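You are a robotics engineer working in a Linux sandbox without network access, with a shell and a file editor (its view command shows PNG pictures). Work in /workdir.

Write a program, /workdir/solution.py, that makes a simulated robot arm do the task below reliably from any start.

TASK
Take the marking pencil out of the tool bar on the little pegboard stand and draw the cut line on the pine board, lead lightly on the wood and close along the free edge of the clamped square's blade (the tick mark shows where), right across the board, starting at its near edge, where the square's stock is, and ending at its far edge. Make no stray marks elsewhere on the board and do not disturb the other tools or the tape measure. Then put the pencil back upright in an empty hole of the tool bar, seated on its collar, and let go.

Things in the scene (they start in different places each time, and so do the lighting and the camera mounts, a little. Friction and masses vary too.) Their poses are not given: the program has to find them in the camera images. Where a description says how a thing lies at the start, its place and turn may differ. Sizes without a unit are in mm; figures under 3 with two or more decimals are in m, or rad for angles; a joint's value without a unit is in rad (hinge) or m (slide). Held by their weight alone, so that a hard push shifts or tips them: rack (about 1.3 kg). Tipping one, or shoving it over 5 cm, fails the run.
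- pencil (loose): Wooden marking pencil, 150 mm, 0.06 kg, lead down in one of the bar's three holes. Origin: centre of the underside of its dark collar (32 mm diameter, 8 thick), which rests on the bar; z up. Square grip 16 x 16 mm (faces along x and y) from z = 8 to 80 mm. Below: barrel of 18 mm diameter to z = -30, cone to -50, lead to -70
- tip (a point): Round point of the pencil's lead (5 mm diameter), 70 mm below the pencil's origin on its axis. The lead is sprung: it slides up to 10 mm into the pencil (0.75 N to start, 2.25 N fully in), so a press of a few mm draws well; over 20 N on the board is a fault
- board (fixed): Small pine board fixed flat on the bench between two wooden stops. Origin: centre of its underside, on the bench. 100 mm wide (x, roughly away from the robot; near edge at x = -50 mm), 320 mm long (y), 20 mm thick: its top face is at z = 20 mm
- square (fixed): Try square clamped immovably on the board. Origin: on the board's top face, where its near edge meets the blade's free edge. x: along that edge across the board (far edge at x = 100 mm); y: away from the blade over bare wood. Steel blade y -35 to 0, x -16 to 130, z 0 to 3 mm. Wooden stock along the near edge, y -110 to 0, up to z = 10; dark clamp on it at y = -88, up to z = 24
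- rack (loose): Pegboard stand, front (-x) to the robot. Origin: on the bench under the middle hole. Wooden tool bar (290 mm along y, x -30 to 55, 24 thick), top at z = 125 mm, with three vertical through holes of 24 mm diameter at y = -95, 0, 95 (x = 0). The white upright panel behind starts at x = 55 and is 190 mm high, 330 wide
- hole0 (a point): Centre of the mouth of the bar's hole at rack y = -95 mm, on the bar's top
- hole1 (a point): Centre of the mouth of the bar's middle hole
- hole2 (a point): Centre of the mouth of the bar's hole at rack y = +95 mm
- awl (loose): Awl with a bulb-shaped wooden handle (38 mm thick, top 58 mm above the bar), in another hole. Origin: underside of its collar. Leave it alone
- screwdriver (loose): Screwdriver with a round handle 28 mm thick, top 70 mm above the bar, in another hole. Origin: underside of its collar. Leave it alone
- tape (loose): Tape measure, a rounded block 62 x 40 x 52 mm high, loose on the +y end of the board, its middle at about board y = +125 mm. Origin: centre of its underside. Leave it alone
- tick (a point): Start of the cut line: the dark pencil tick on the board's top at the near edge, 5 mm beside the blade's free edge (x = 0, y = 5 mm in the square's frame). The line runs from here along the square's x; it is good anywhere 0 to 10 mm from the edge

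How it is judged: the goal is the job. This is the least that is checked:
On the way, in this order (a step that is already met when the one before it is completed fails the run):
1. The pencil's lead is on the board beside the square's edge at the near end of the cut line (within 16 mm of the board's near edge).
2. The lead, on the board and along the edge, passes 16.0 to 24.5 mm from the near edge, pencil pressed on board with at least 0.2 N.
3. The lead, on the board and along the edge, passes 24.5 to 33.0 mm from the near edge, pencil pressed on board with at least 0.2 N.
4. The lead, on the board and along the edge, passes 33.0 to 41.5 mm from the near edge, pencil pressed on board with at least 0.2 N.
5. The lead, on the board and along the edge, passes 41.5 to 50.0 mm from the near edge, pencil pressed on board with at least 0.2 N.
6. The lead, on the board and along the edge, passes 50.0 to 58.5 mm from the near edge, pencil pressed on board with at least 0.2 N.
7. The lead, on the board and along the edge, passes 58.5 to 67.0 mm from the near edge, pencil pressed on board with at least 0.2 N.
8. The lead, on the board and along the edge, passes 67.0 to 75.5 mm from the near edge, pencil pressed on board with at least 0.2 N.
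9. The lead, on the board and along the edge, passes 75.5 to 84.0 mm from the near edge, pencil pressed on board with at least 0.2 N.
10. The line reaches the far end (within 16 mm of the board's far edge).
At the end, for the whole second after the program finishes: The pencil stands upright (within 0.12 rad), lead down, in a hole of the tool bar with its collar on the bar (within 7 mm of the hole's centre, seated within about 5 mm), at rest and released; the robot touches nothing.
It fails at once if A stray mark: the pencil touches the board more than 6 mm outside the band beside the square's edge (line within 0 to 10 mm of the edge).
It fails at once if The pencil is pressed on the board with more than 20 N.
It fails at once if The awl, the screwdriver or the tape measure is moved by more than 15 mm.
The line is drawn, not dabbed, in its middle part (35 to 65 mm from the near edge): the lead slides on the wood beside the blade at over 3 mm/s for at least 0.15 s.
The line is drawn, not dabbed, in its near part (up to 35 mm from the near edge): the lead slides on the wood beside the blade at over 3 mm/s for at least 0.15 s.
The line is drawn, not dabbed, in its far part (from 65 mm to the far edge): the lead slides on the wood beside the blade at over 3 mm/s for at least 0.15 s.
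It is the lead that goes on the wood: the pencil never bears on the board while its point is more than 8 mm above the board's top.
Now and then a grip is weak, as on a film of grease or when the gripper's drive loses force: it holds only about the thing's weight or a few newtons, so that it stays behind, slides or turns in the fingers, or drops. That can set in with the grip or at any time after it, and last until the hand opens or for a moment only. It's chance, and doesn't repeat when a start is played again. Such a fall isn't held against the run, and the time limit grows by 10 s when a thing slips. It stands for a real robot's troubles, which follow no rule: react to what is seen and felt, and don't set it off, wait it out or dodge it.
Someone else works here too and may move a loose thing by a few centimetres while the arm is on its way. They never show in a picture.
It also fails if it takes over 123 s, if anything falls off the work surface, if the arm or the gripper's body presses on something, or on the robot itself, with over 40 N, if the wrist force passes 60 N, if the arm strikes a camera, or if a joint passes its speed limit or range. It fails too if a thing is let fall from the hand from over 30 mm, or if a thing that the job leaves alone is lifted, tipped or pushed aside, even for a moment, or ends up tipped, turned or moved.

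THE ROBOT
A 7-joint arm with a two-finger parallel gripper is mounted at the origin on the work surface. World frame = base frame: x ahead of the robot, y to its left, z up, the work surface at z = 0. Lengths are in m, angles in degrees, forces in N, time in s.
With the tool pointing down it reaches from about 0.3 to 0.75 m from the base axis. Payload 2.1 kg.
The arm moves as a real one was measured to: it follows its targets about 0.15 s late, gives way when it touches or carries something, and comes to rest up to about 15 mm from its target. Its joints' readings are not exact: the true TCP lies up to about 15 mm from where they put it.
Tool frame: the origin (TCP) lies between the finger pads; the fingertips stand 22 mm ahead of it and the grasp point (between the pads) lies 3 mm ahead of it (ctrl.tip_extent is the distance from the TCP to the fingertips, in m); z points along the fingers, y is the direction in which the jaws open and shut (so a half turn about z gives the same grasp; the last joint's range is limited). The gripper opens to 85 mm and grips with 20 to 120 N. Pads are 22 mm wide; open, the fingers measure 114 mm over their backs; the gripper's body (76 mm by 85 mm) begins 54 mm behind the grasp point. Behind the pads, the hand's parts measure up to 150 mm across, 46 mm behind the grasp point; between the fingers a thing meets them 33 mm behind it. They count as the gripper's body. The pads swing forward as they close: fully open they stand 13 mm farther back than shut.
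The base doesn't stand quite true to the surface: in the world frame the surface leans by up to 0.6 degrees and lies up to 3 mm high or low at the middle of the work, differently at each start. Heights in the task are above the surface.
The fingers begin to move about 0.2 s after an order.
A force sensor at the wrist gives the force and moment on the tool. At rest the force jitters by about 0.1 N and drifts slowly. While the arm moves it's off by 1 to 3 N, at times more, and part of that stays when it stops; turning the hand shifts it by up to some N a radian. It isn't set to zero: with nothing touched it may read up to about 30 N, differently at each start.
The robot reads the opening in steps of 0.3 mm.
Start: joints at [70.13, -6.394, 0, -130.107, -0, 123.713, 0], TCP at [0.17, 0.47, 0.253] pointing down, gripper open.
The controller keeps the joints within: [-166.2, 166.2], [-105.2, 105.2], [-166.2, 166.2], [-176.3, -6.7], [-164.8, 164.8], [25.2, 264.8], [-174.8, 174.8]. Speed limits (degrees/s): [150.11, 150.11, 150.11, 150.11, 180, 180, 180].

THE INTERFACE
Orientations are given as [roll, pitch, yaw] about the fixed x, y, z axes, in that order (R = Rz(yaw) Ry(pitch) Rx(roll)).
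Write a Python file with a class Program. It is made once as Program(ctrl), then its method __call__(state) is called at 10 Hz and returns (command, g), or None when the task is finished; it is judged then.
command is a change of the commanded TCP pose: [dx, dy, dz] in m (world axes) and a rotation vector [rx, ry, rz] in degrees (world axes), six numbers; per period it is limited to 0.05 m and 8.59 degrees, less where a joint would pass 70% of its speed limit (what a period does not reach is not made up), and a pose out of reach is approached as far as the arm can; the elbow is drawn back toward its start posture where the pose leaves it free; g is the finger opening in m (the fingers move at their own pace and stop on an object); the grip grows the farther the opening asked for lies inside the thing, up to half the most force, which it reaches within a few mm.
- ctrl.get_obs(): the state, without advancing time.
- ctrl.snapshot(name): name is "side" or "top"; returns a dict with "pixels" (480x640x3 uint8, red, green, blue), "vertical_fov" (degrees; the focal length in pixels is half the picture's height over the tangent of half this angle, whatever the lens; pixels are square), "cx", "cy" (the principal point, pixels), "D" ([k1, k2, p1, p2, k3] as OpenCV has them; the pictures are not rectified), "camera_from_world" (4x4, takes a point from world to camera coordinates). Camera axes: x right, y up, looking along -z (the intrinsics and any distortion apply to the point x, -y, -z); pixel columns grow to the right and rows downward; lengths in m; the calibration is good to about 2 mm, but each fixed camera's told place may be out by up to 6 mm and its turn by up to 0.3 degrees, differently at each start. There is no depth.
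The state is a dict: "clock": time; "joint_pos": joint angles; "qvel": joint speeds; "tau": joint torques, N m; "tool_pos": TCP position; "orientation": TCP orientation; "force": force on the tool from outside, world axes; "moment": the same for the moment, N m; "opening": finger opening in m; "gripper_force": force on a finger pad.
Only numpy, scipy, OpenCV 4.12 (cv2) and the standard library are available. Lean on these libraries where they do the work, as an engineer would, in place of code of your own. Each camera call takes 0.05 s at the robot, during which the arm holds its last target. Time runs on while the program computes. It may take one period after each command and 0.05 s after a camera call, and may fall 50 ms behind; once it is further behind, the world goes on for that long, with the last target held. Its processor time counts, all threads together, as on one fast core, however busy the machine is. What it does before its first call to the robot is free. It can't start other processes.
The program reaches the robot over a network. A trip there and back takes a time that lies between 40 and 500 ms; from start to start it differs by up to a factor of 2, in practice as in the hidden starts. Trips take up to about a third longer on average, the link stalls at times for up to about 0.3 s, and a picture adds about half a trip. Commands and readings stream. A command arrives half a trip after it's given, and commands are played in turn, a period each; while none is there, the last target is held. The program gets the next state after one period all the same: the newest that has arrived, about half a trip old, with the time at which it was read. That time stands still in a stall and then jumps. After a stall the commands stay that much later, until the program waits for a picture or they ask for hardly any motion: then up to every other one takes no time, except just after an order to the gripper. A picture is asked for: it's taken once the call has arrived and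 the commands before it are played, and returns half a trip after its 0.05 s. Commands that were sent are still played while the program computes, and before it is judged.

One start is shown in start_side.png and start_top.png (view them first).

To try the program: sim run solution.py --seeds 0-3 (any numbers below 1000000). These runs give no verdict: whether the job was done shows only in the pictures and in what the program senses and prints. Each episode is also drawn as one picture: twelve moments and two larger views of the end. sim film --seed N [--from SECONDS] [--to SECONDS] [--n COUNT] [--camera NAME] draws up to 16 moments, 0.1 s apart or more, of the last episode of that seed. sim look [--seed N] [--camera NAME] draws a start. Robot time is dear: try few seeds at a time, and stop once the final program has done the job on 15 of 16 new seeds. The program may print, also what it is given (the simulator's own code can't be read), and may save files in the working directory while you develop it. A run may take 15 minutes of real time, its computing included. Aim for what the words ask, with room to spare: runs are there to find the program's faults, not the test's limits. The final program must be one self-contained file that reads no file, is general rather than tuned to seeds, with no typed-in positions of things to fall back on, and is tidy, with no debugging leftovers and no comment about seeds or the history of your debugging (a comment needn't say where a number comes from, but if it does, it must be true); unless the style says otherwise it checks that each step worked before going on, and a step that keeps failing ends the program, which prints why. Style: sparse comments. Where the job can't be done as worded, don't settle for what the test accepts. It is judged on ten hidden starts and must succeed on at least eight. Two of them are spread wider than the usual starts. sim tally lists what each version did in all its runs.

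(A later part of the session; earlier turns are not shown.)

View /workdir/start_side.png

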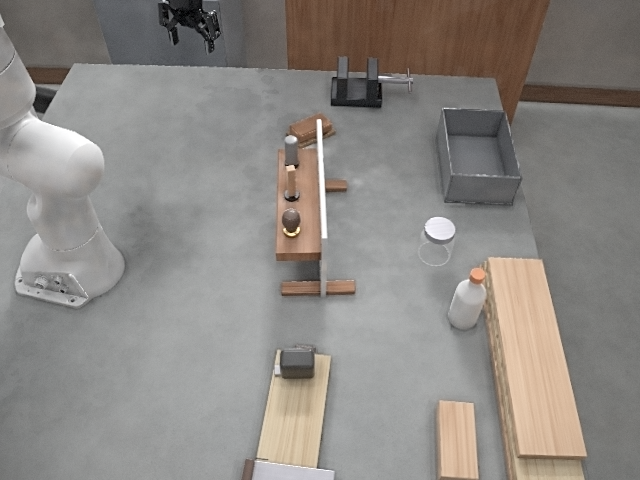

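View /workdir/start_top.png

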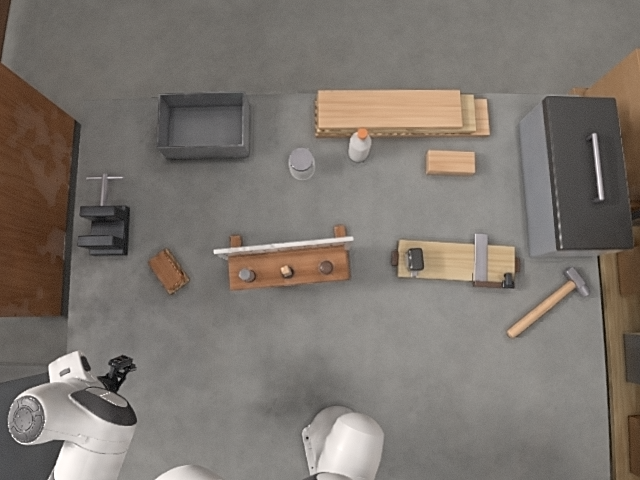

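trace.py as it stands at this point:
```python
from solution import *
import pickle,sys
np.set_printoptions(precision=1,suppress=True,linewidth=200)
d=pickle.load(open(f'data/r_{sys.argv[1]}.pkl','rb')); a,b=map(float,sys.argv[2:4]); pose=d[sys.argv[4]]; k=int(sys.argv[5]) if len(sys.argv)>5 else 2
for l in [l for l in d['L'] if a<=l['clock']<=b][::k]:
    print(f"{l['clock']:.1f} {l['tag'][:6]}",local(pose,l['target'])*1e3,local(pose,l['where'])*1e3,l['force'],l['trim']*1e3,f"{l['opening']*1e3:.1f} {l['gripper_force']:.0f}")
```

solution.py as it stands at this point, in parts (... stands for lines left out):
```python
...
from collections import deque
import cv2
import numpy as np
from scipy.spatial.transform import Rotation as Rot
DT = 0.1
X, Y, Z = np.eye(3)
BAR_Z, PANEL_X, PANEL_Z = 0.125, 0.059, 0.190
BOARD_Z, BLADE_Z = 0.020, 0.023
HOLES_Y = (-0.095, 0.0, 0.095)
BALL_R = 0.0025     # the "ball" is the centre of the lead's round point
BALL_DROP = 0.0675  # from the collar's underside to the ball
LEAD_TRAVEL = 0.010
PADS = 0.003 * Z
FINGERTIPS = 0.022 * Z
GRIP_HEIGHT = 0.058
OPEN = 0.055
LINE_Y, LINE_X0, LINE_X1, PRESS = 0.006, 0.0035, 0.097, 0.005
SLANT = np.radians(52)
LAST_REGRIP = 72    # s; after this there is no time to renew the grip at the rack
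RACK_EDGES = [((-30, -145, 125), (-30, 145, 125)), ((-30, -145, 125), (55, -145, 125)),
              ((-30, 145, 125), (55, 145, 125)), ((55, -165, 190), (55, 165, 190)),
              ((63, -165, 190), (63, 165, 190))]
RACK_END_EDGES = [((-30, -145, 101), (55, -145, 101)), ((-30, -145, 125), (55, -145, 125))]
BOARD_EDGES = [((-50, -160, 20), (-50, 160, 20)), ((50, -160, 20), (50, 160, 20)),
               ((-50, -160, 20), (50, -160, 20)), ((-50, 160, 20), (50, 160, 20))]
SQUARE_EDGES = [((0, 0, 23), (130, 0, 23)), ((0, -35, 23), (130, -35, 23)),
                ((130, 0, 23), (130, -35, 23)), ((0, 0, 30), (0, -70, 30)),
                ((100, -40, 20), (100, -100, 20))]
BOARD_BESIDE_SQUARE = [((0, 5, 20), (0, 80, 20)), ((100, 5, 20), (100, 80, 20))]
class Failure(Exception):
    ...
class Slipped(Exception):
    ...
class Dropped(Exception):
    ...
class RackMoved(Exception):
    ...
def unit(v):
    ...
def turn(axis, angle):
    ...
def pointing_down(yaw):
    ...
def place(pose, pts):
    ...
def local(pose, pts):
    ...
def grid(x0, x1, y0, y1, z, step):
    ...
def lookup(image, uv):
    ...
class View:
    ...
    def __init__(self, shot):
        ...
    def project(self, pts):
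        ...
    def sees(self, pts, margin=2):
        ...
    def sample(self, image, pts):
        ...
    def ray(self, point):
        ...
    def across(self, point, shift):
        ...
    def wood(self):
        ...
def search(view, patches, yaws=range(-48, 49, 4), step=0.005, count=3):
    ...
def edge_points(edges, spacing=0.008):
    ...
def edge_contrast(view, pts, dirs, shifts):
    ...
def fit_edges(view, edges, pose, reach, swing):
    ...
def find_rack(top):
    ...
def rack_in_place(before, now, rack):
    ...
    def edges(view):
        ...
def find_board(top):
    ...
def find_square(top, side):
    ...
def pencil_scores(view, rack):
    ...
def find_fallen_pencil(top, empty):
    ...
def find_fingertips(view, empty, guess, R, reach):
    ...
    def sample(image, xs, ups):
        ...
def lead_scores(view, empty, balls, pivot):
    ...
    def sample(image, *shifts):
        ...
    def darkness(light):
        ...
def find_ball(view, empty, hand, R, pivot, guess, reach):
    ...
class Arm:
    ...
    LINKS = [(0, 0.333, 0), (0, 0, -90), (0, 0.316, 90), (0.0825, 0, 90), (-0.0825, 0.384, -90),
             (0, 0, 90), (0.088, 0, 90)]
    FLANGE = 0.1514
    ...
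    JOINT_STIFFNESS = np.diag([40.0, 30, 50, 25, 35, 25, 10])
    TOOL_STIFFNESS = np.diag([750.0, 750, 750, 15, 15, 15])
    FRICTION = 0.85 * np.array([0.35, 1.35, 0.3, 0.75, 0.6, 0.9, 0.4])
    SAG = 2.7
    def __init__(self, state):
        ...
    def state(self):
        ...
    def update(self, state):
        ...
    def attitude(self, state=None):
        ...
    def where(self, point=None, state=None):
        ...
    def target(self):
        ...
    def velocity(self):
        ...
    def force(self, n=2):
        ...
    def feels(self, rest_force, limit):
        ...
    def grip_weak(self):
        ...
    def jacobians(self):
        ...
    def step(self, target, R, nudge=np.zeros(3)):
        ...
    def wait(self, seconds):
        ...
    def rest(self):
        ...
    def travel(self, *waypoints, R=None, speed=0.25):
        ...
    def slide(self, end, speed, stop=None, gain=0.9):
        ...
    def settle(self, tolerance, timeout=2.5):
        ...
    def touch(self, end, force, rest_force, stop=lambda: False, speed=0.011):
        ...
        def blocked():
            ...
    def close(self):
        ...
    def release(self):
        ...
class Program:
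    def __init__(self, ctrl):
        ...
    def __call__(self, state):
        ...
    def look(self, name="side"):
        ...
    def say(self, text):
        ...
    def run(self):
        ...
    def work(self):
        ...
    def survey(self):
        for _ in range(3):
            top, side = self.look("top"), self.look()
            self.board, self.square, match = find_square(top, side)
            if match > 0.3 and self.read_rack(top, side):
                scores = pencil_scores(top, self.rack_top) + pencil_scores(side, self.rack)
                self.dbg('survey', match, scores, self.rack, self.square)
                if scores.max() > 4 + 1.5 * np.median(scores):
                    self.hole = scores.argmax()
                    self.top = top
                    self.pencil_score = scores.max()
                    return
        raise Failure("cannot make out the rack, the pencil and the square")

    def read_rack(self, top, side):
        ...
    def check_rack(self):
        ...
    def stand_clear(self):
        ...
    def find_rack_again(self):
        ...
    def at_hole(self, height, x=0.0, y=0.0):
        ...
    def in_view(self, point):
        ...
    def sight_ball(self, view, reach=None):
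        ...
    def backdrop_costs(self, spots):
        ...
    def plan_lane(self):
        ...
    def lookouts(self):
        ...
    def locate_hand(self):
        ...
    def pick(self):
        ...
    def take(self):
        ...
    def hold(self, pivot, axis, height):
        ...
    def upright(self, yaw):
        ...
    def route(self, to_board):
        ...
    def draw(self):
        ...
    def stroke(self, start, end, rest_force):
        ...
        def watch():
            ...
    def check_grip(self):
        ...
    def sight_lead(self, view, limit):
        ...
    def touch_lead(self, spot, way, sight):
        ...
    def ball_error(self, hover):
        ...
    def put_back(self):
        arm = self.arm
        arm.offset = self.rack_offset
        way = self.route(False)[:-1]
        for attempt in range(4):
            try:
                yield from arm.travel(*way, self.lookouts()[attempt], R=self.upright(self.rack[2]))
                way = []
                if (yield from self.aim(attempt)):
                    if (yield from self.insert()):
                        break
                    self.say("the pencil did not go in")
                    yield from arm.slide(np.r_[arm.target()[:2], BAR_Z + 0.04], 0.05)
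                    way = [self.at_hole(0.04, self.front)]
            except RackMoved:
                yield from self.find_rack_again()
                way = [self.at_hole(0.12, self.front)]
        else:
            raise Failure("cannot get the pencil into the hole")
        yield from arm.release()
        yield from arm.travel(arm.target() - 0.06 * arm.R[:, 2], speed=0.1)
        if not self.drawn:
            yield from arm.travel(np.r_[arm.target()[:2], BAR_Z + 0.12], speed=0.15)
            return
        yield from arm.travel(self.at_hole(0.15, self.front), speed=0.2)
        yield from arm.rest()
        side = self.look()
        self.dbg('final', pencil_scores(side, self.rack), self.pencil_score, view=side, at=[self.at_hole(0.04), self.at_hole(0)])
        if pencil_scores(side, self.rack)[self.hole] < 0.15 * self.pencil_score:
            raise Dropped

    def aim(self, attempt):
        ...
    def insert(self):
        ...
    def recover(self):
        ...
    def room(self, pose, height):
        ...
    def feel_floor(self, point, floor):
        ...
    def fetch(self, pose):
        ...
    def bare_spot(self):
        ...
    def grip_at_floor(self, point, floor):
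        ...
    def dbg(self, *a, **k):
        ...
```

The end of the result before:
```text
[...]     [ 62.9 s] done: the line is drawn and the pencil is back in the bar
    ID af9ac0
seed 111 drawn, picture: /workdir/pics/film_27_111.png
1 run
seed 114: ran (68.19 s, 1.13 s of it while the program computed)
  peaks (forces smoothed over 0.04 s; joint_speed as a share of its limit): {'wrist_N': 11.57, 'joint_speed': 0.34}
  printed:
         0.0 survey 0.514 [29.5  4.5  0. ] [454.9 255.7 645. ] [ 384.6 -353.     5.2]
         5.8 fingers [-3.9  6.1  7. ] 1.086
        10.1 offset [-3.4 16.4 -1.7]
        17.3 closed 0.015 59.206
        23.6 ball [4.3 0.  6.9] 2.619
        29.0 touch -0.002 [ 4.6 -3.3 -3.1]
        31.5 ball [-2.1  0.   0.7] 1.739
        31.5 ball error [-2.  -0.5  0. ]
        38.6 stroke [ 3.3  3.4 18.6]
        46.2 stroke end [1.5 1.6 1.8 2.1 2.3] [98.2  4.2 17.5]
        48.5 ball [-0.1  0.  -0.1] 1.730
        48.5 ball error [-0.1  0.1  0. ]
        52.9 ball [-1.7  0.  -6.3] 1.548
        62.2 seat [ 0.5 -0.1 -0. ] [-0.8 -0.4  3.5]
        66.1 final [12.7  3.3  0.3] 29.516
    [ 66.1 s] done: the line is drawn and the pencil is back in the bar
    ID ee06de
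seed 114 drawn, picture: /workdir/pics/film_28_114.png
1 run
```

```bash
cd /workdir; python3 - <<'E'
s=open('solution.py').read()
def rep(a,b,n=1):
    global s
    assert s.count(a)>=1,a
    s=s.replace(a,b)
rep("self.pencil_score = scores.max()","self.pencil_score = scores.max()\n                    self.side_score = pencil_scores(side, self.rack)[self.hole]")
rep("< 0.15 * self.pencil_score","< 0.55 * self.side_score")
rep("self.rack), self.pencil_score, view","self.rack), self.side_score, view")
open('solution.py','w').write(s)
E
cat > droptail.py <<'E'

_P2=Program
class Program(_P2):
    t0=None; n=0
    def __call__(s,st):
        r=super().__call__(st)
        if s.t0 is None and s.tag==DROP_TAG: s.t0=st['clock']
        if r is not None and s.t0 is not None and st['clock']>s.t0+DROP_T and s.n<3:
            s.n+=1; return r[0],0.022
        return r
E
cat > drop.sh <<'E'
(cat solution.py devtail.py; echo "DROP_TAG='$2';DROP_T=$3"; cat droptail.py) > dev.py; sim run dev.py --seeds $1
E
sh drop.sh 3 closed 3.6
```

```text
seed 3: ran (110.15 s, 1.91 s of it while the program computed)
  peaks (forces smoothed over 0.04 s; joint_speed as a share of its limit): {'wrist_N': 11.47, 'joint_speed': 0.68}
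  printed:
         0.0 survey 0.505 [ 0.  25.7  1. ] [548.  154.8 137.1] [ 507.3 -314.8 -149.4]
         6.2 fingers [-3.8  1.6  1.2] 0.967
        10.4 offset [-3.1  6.9 -3.4]
        16.2 closed 0.015 58.375
    [ 20.8 s] the pencil left the fingers
        25.3 fallen [0.  7.8 1.6] 1.358 [ 0.4 -0.1  3. ]
        34.8 floor [ 337.3 -140.    -9.7]
        36.3 closed 0.018 56.503 [ 339.3 -140.7   -4.5]
        50.8 floor [411.9 -23.3  -3.2]
        52.2 closed 0.015 59.615 [413.6 -23.6   0.9]
        59.8 ball [ 4.3  0.  -2.3] 2.097
        64.6 touch 0.002 [1.9 1.5 3.2]
        68.2 ball [-1.5  0.  -0.1] 1.912
        68.2 ball error [-1.2 -0.6  0. ]
        75.7 stroke [ 3.2  3.7 17.8]
        83.2 stroke end [1.2 1.4 1.7 1.9 2.2] [98.1  4.4 17.4]
        85.4 ball [-0.7  0.   0.5] 2.034
        85.4 ball error [-0.2 -0.6  0. ]
        89.5 ball [-5.5  0.   1.5] 0.947
        96.3 touch 0.007 [-2.1 -9.9  4.4]
       105.0 seat [ 0.7  1.2 -0.7] [-4.2  1.   5.8]
       108.4 final [0.  9.4 0. ] 10.921
    [108.4 s] done: the line is drawn and the pencil is back in the bar
    ID e35a08
seed 3 drawn, picture: /workdir/pics/film_29_3.png
1 run
```

```bash
cd /workdir; sim film --seed 3 --from 22 --to 108 --n 16; python3 trace.py e35a08 24 60 rack 5 | cut -c1-95; python3 - <<'E'
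import pickle,numpy as np
np.set_printoptions(precision=0,suppress=True)
d=pickle.load(open('data/r_e35a08.pkl','rb')); Q=np.array([l['joint_pos'] for l in d['L']]); print(Q.min(0),Q.max(0))
for l in d['L'][::40]: print(round(l['clock']),l['joint_pos'])
E
```

```text
picture: /workdir/pics/part_0_3.png
24.0 closed [-284.3  318.9  270. ] [-260.6  170.3  273.8] [3.9 0.4 0.3] [-3.1 -2.   0. ] 54.9 0
24.5 closed [-291.8  358.6  270. ] [-295.7  328.3  272.2] [ 1.8 -0.2  1.2] [-3.1 -2.   0. ] 54.
25.0 closed [-291.8  358.6  270. ] [-294.2  361.   267.1] [ 2.5 -0.5  0.5] [-3.1 -2.   0. ] 54.
27.0 fallen [-286.4  319.8  251.5] [-294.4  357.3  248.3] [ 2.3 -0.6  0.2] [-3.1 -2.   0. ] 54.
27.5 fallen [-260.2  182.1  251.1] [-280.4  310.4  250.1] [ 2.4  0.5 -0.6] [-3.1 -2.   0. ] 54.
28.0 fallen [-232.9   38.6  250.7] [-254.1  162.   252.9] [ 3.6 -1.3 -1.1] [-3.1 -2.   0. ] 54.
28.5 fallen [-205.6 -104.8  250.3] [-230.5   19.3  251.9] [2.3 0.4 0.3] [-3.1 -2.   0. ] 54.9 0
29.0 fallen [-208.1 -232.7  246.4] [-207.9 -122.3  252.2] [ 2.3 -0.8  0.2] [-3.1 -2.   0. ] 54.
29.5 fallen [-248.8 -263.1  236. ] [-217.4 -243.8  245.7] [ 2.2 -0.1  0.7] [-3.1 -2.   0. ] 54.
30.0 fallen [-248.8 -263.1  160. ] [-253.4 -267.   235.8] [ 1.  -1.   1.6] [-3.1 -2.   0. ] 54.
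30.5 fallen [-248.8 -263.1   64. ] [-253.8 -263.5  153. ] [ 1.5 -1.4 -1.3] [-3.1 -2.   0. ] 54.
31.0 fallen [-248.8 -263.1   40. ] [-254.6 -263.    60.7] [ 1.7 -0.   1. ] [-3.1 -2.   0. ] 54.
31.5 fallen [-248.8 -263.1   40. ] [-254.  -264.4   34.8] [1.8 0.1 0.2] [-3.1 -2.   0. ] 54.9 0
32.0 fallen [-248.8 -263.1   30. ] [-253.9 -264.5   34.9] [1.7 0.1 0.2] [-3.1 -2.   0. ] 54.9 0
32.5 fallen [-248.8 -263.1   14. ] [-253.5 -263.8   28.9] [ 1.5 -0.7  0.2] [-2.7 -1.9  0. ] 54.
33.0 fallen [-248.8 -263.1    8.8] [-252.3 -263.8   11.1] [ 1.6 -0.4  0.1] [-0.7 -1.5  0. ] 54.
33.5 fallen [-248.8 -263.1    1.8] [-250.7 -263.9    7. ] [ 1.3 -0.4  0.3] [ 0. -1.  0.] 54.9 0
34.0 fallen [-248.8 -263.1   -5.2] [-249.7 -263.4   -0.1] [1.7 0.  0.4] [ 0.6 -0.7  0. ] 54.9 0
34.5 fallen [-248.8 -263.1  -12.2] [-249.1 -263.1   -7.1] [1.6 0.3 0.2] [ 0.8 -0.6  0. ] 54.9 0
35.0 floor [-249.  -263.2   -6.7] [-248.9 -263.2   -9.6] [-2.4  1.9 10.9] [ 0.8 -0.6  0. ] 54.9
35.5 floor [-249.  -263.2   -3.7] [-248.2 -263.6   -8.5] [ 1.7 -0.   0.3] [ 0.8 -0.6  0. ] 54.9
36.0 floor [-249.  -263.2   -3.7] [-247.2 -264.    -5.1] [ 1.7 -0.   0.1] [ 0.8 -0.6  0. ] 32.9
36.5 closed [-249.  -263.2   13.3] [-247.1 -264.2   -4.5] [ 1.6 -0.2  0.3] [ 0.8 -0.6  0. ] 18.
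37.0 closed [-248.8 -263.1   81.6] [-245.8 -264.2    9.9] [ 1.6 -0.1 -1.4] [ 0.8 -0.6  0. ] 18.
37.5 closed [-247.8 -262.   110. ] [-243.6 -262.7   81.8] [ 3.1 -1.   0. ] [ 0.8 -0.6  0. ] 18.
38.0 closed [-230.1 -241.4  110. ] [-247.5 -262.   109.4] [ 1.8 -0.2 -0.4] [ 0.8 -0.6  0. ] 18.
38.5 closed [-206.7 -214.3  110. ] [-228.6 -240.7  107.6] [ 2.   0.3 -0.4] [ 0.8 -0.6  0. ] 18.
39.0 closed [-183.4 -187.1  110. ] [-205.6 -213.7  108.2] [ 0.7 -1.3 -0.2] [ 0.8 -0.6  0. ] 18.
39.5 closed [-162.8 -163.3  110. ] [-181.8 -186.5  108.6] [ 1.3 -0.2 -1.2] [ 0.8 -0.6  0. ] 18.
40.0 closed [-160. -160.   86.] [-161.7 -164.7  108.3] [ 2.3 -1.  -0.4] [ 0.8 -0.6  0. ] 18.3 5
40.5 closed [-160. -160.   30.] [-161.  -162.2   83. ] [ 2.4 -0.5 -0.4] [ 0.8 -0.6  0. ] 18.3 5
41.0 closed [-160. -160.   30.] [-162.3 -161.8   24.3] [ 2.2 -0.8 -0.9] [ 0.8 -0.6  0. ] 18.3 5
41.5 closed [-160. -160.   27.] [-159.8 -162.1   25.2] [ 1.9 -0.9 -0.7] [ 0.8 -0.6  0. ] 18.3 5
42.0 closed [-160.  -160.    15.6] [-159.9 -161.5   24.8] [ 2.  -0.7 -0.3] [ 0.8 -0.6  0. ] 18.
42.5 closed [-160.  -160.     9.4] [-159.  -161.3   12.4] [ 1.9 -0.7 -0.8] [ 0.7 -0.1  0. ] 18.
43.0 closed [-160.  -160.     2.4] [-159.2 -160.4    7.7] [ 1.9 -0.3 -0.7] [0.4 0.  0. ] 18.3 5
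43.5 closed [-160.  -160.    -4.6] [-159.7 -159.9    0.2] [ 1.9 -0.7 -0.3] [0.2 0.  0. ] 18.3 5
44.0 closed [-159.1 -160.1   -3.8] [-159.1 -160.1   -3.8] [ 0.7 -0.6  4.6] [0. 0. 0.] 18.3 57
44.5 closed [-159.1 -160.1   15.2] [-158.2 -160.1   15.3] [ 1.3 -0.6  2.6] [0. 0. 0.] 18.3 57
45.0 closed [-159.3 -159.7    3.4] [-158.1 -160.3   -3.7] [ 1.7 -0.7  0.1] [0. 0. 0.] 54.9 0
45.5 closed [-159.7 -158.6   21.3] [-162.2 -167.6    2.1] [ 1.5 -0.6  0.8] [0. 0. 0.] 54.9 0
46.0 closed [-160. -158.   32.] [-166.9 -164.6   21.9] [ 1.7 -0.2  0. ] [0. 0. 0.] 54.9 0
46.5 closed [-160. -158.   32.] [-162.  -162.2   25.2] [ 2.1 -0.8 -0.5] [0. 0. 0.] 54.9 0
47.0 closed [-160. -158.   32.] [-159.5 -160.5   27.7] [ 1.9 -0.7 -0.2] [0. 0. 0.] 54.9 0
47.5 closed [-160. -158.   32.] [-158.4 -160.    29.1] [ 1.8 -0.6 -0.3] [0. 0. 0.] 54.9 0
48.0 closed [-160. -158.   31.] [-157.4 -159.7   30.3] [ 1.8 -0.5 -0.3] [0. 0. 0.] 54.9 0
48.5 closed [-160.  -158.    19.6] [-157.3 -159.2   30.4] [ 2.  -0.2  0.1] [0. 0. 0.] 54.9 0
49.0 closed [-160.  -158.    13.4] [-158.5 -157.9   16.6] [ 2.  -0.7 -0.2] [-0.9  0.2  0. ] 54.
49.5 closed [-160.  -158.     6.4] [-158.9 -157.9   11.2] [ 2.  -0.3  0.2] [-1.5  0.2  0. ] 54.
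50.0 closed [-160.  -158.    -0.6] [-159.1 -157.7    4.5] [ 1.9 -0.8 -0.3] [-1.9  0.   0. ] 54.
50.5 closed [-160.  -158.    -7.6] [-159.1 -157.7   -2.4] [ 1.7 -0.8  0.3] [-2.3 -0.2  0. ] 54.
51.0 floor [-159.1 -157.8   -0.2] [-159.1 -157.8   -3.5] [ 0.7 -1.4  7.4] [-2.4 -0.2  0. ] 54.9
51.5 floor [-159.1 -157.8    2.8] [-158.1 -157.    -1.8] [ 1.9 -0.3 -0.3] [-2.4 -0.2  0. ] 54.9
52.0 floor [-159.1 -157.8    2.8] [-157.1 -158.5    0.7] [ 1.9 -0.7  0.1] [-2.4 -0.2  0. ] 30.5
52.5 closed [-159.3 -157.8   39.6] [-157.5 -158.3    1. ] [ 1.8 -0.5 -0.7] [-2.4 -0.2  0. ] 14.
53.0 closed [-159.9 -158.   127.9] [-154.8 -160.2   40.7] [ 1.7 -0.2 -1.6] [-2.4 -0.2  0. ] 14.
53.5 closed [-160.   -48.   159.6] [-157.5  -47.2  140. ] [ 1.8 -1.  -0.1] [-2.4 -0.2  0. ] 14.
54.0 closed [-160.   -70.6  157.6] [-161.1  -49.   157.9] [ 2.1 -0.3 -1.6] [-2.4 -0.2  0. ] 14.
54.5 closed [-160.   -96.3  155.4] [-154.4  -71.   160.3] [ 1.9 -0.7 -0.1] [-2.4 -0.2  0. ] 14.
55.0 closed [-160.  -122.   153.1] [-155.6  -94.3  155.5] [ 2.6 -0.5 -0.2] [-2.4 -0.2  0. ] 14.
55.5 closed [-160.  -147.7  150.9] [-157.6 -122.6  150.7] [ 2.2 -0.4 -0.4] [-2.4 -0.2  0. ] 14.
56.0 closed [-157.3 -161.8  150. ] [-160.  -150.7  146.4] [ 2.7 -0.7  0.7] [-2.4 -0.2  0. ] 14.
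56.5 closed [-121.3 -241.6  147. ] [-159.6 -159.6  149.7] [ 1.5 -0.4 -0.8] [-2.4 -0.2  0. ] 14.
57.0 closed [ -96.  -356.2  138.9] [-127.2 -245.4  150.8] [ 2.1 -0.3 -0.4] [-2.4 -0.2  0. ] 14.
57.5 closed [ -73.  -466.1  122.5] [ -99.9 -358.6  138.5] [ 2.3 -0.1 -1. ] [-2.4 -0.2  0. ] 14.
58.0 closed [ -68.2 -510.7   77.2] [ -88.8 -451.3  111.9] [ 1.9  0.1 -1.1] [-2.4 -0.2  0. ] 14.
58.5 closed [ -68.2 -510.7   77.2] [ -79.  -500.7   71.1] [ 2.4 -0.2 -1.4] [-2.4 -0.2  0. ] 14.
59.0 closed [ -68.2 -510.7   77.2] [ -74.6 -508.9   68.8] [ 2.6 -0.5 -0.4] [-2.4 -0.2  0. ] 14.
59.5 closed [ -68.2 -510.7   77.2] [ -70.6 -507.2   67.9] [ 2.2 -0.5 -0.3] [-2.4 -0.2  0. ] 14.
[ -94.  -48.  -68. -176.  -28.  103. -142.] [  70.   34.  106. -101.  134.  203.  167.]
0 [  70.   -6.   -0. -130.    0.  124.    0.]
6 [  25.   16.  -11. -103.    4.  119.   19.]
10 [  17.   17.   -3. -105.    2.  123.   20.]
14 [  16.    9.   -1. -120.    0.  129.    7.]
19 [  16.    2.   -1. -113.    0.  116.    7.]
23 [  -7.  -21.    1. -142.  -17.  121.    7.]
28 [  33.  -24.    3. -142.   -2.  108.   91.]
32 [ -21.   -2.   -3. -162.   -1.  159.  166.]
36 [ -21.    7.   -2. -160.    0.  167.  166.]
40 [  -3.   -7.   -2. -152.   -1.  145.   79.]
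44 [  -3.   11.   -1. -153.   -1.  164.   78.]
48 [ -38.   26.   11. -129.   40.  114.   25.]
52 [ -41.   31.   14. -128.   39.  118.   24.]
56 [  -5.  -47.    6. -176.   48.  166.  -49.]
61 [  21.   17.  -46. -126.  115.  171. -130.]
65 [  21.   25.  -46. -125.  132.  167. -141.]
69 [  35.   21.  -57. -130.  132.  169. -140.]
73 [  45.   23.  -68. -135.  133.  165. -139.]
77 [  43.   28.  -65. -134.  134.  161. -138.]
81 [  33.   32.  -55. -124.  129.  164. -130.]
85 [  27.   27.  -49. -123.  125.  169. -130.]
90 [  -3.  -46.   36. -171.   50.  169.  -21.]
94 [ -30.  -13.   51. -151.    2.  185.   14.]
98 [ -20.  -12.   37. -152.   -4.  185.   16.]
102 [ -40.   -8.   57. -155.   -0.  192.   12.]
106 [ -80.  -13.   91. -154.  -23.  200.   33.]
```

View /workdir/pics/part_0_3.png

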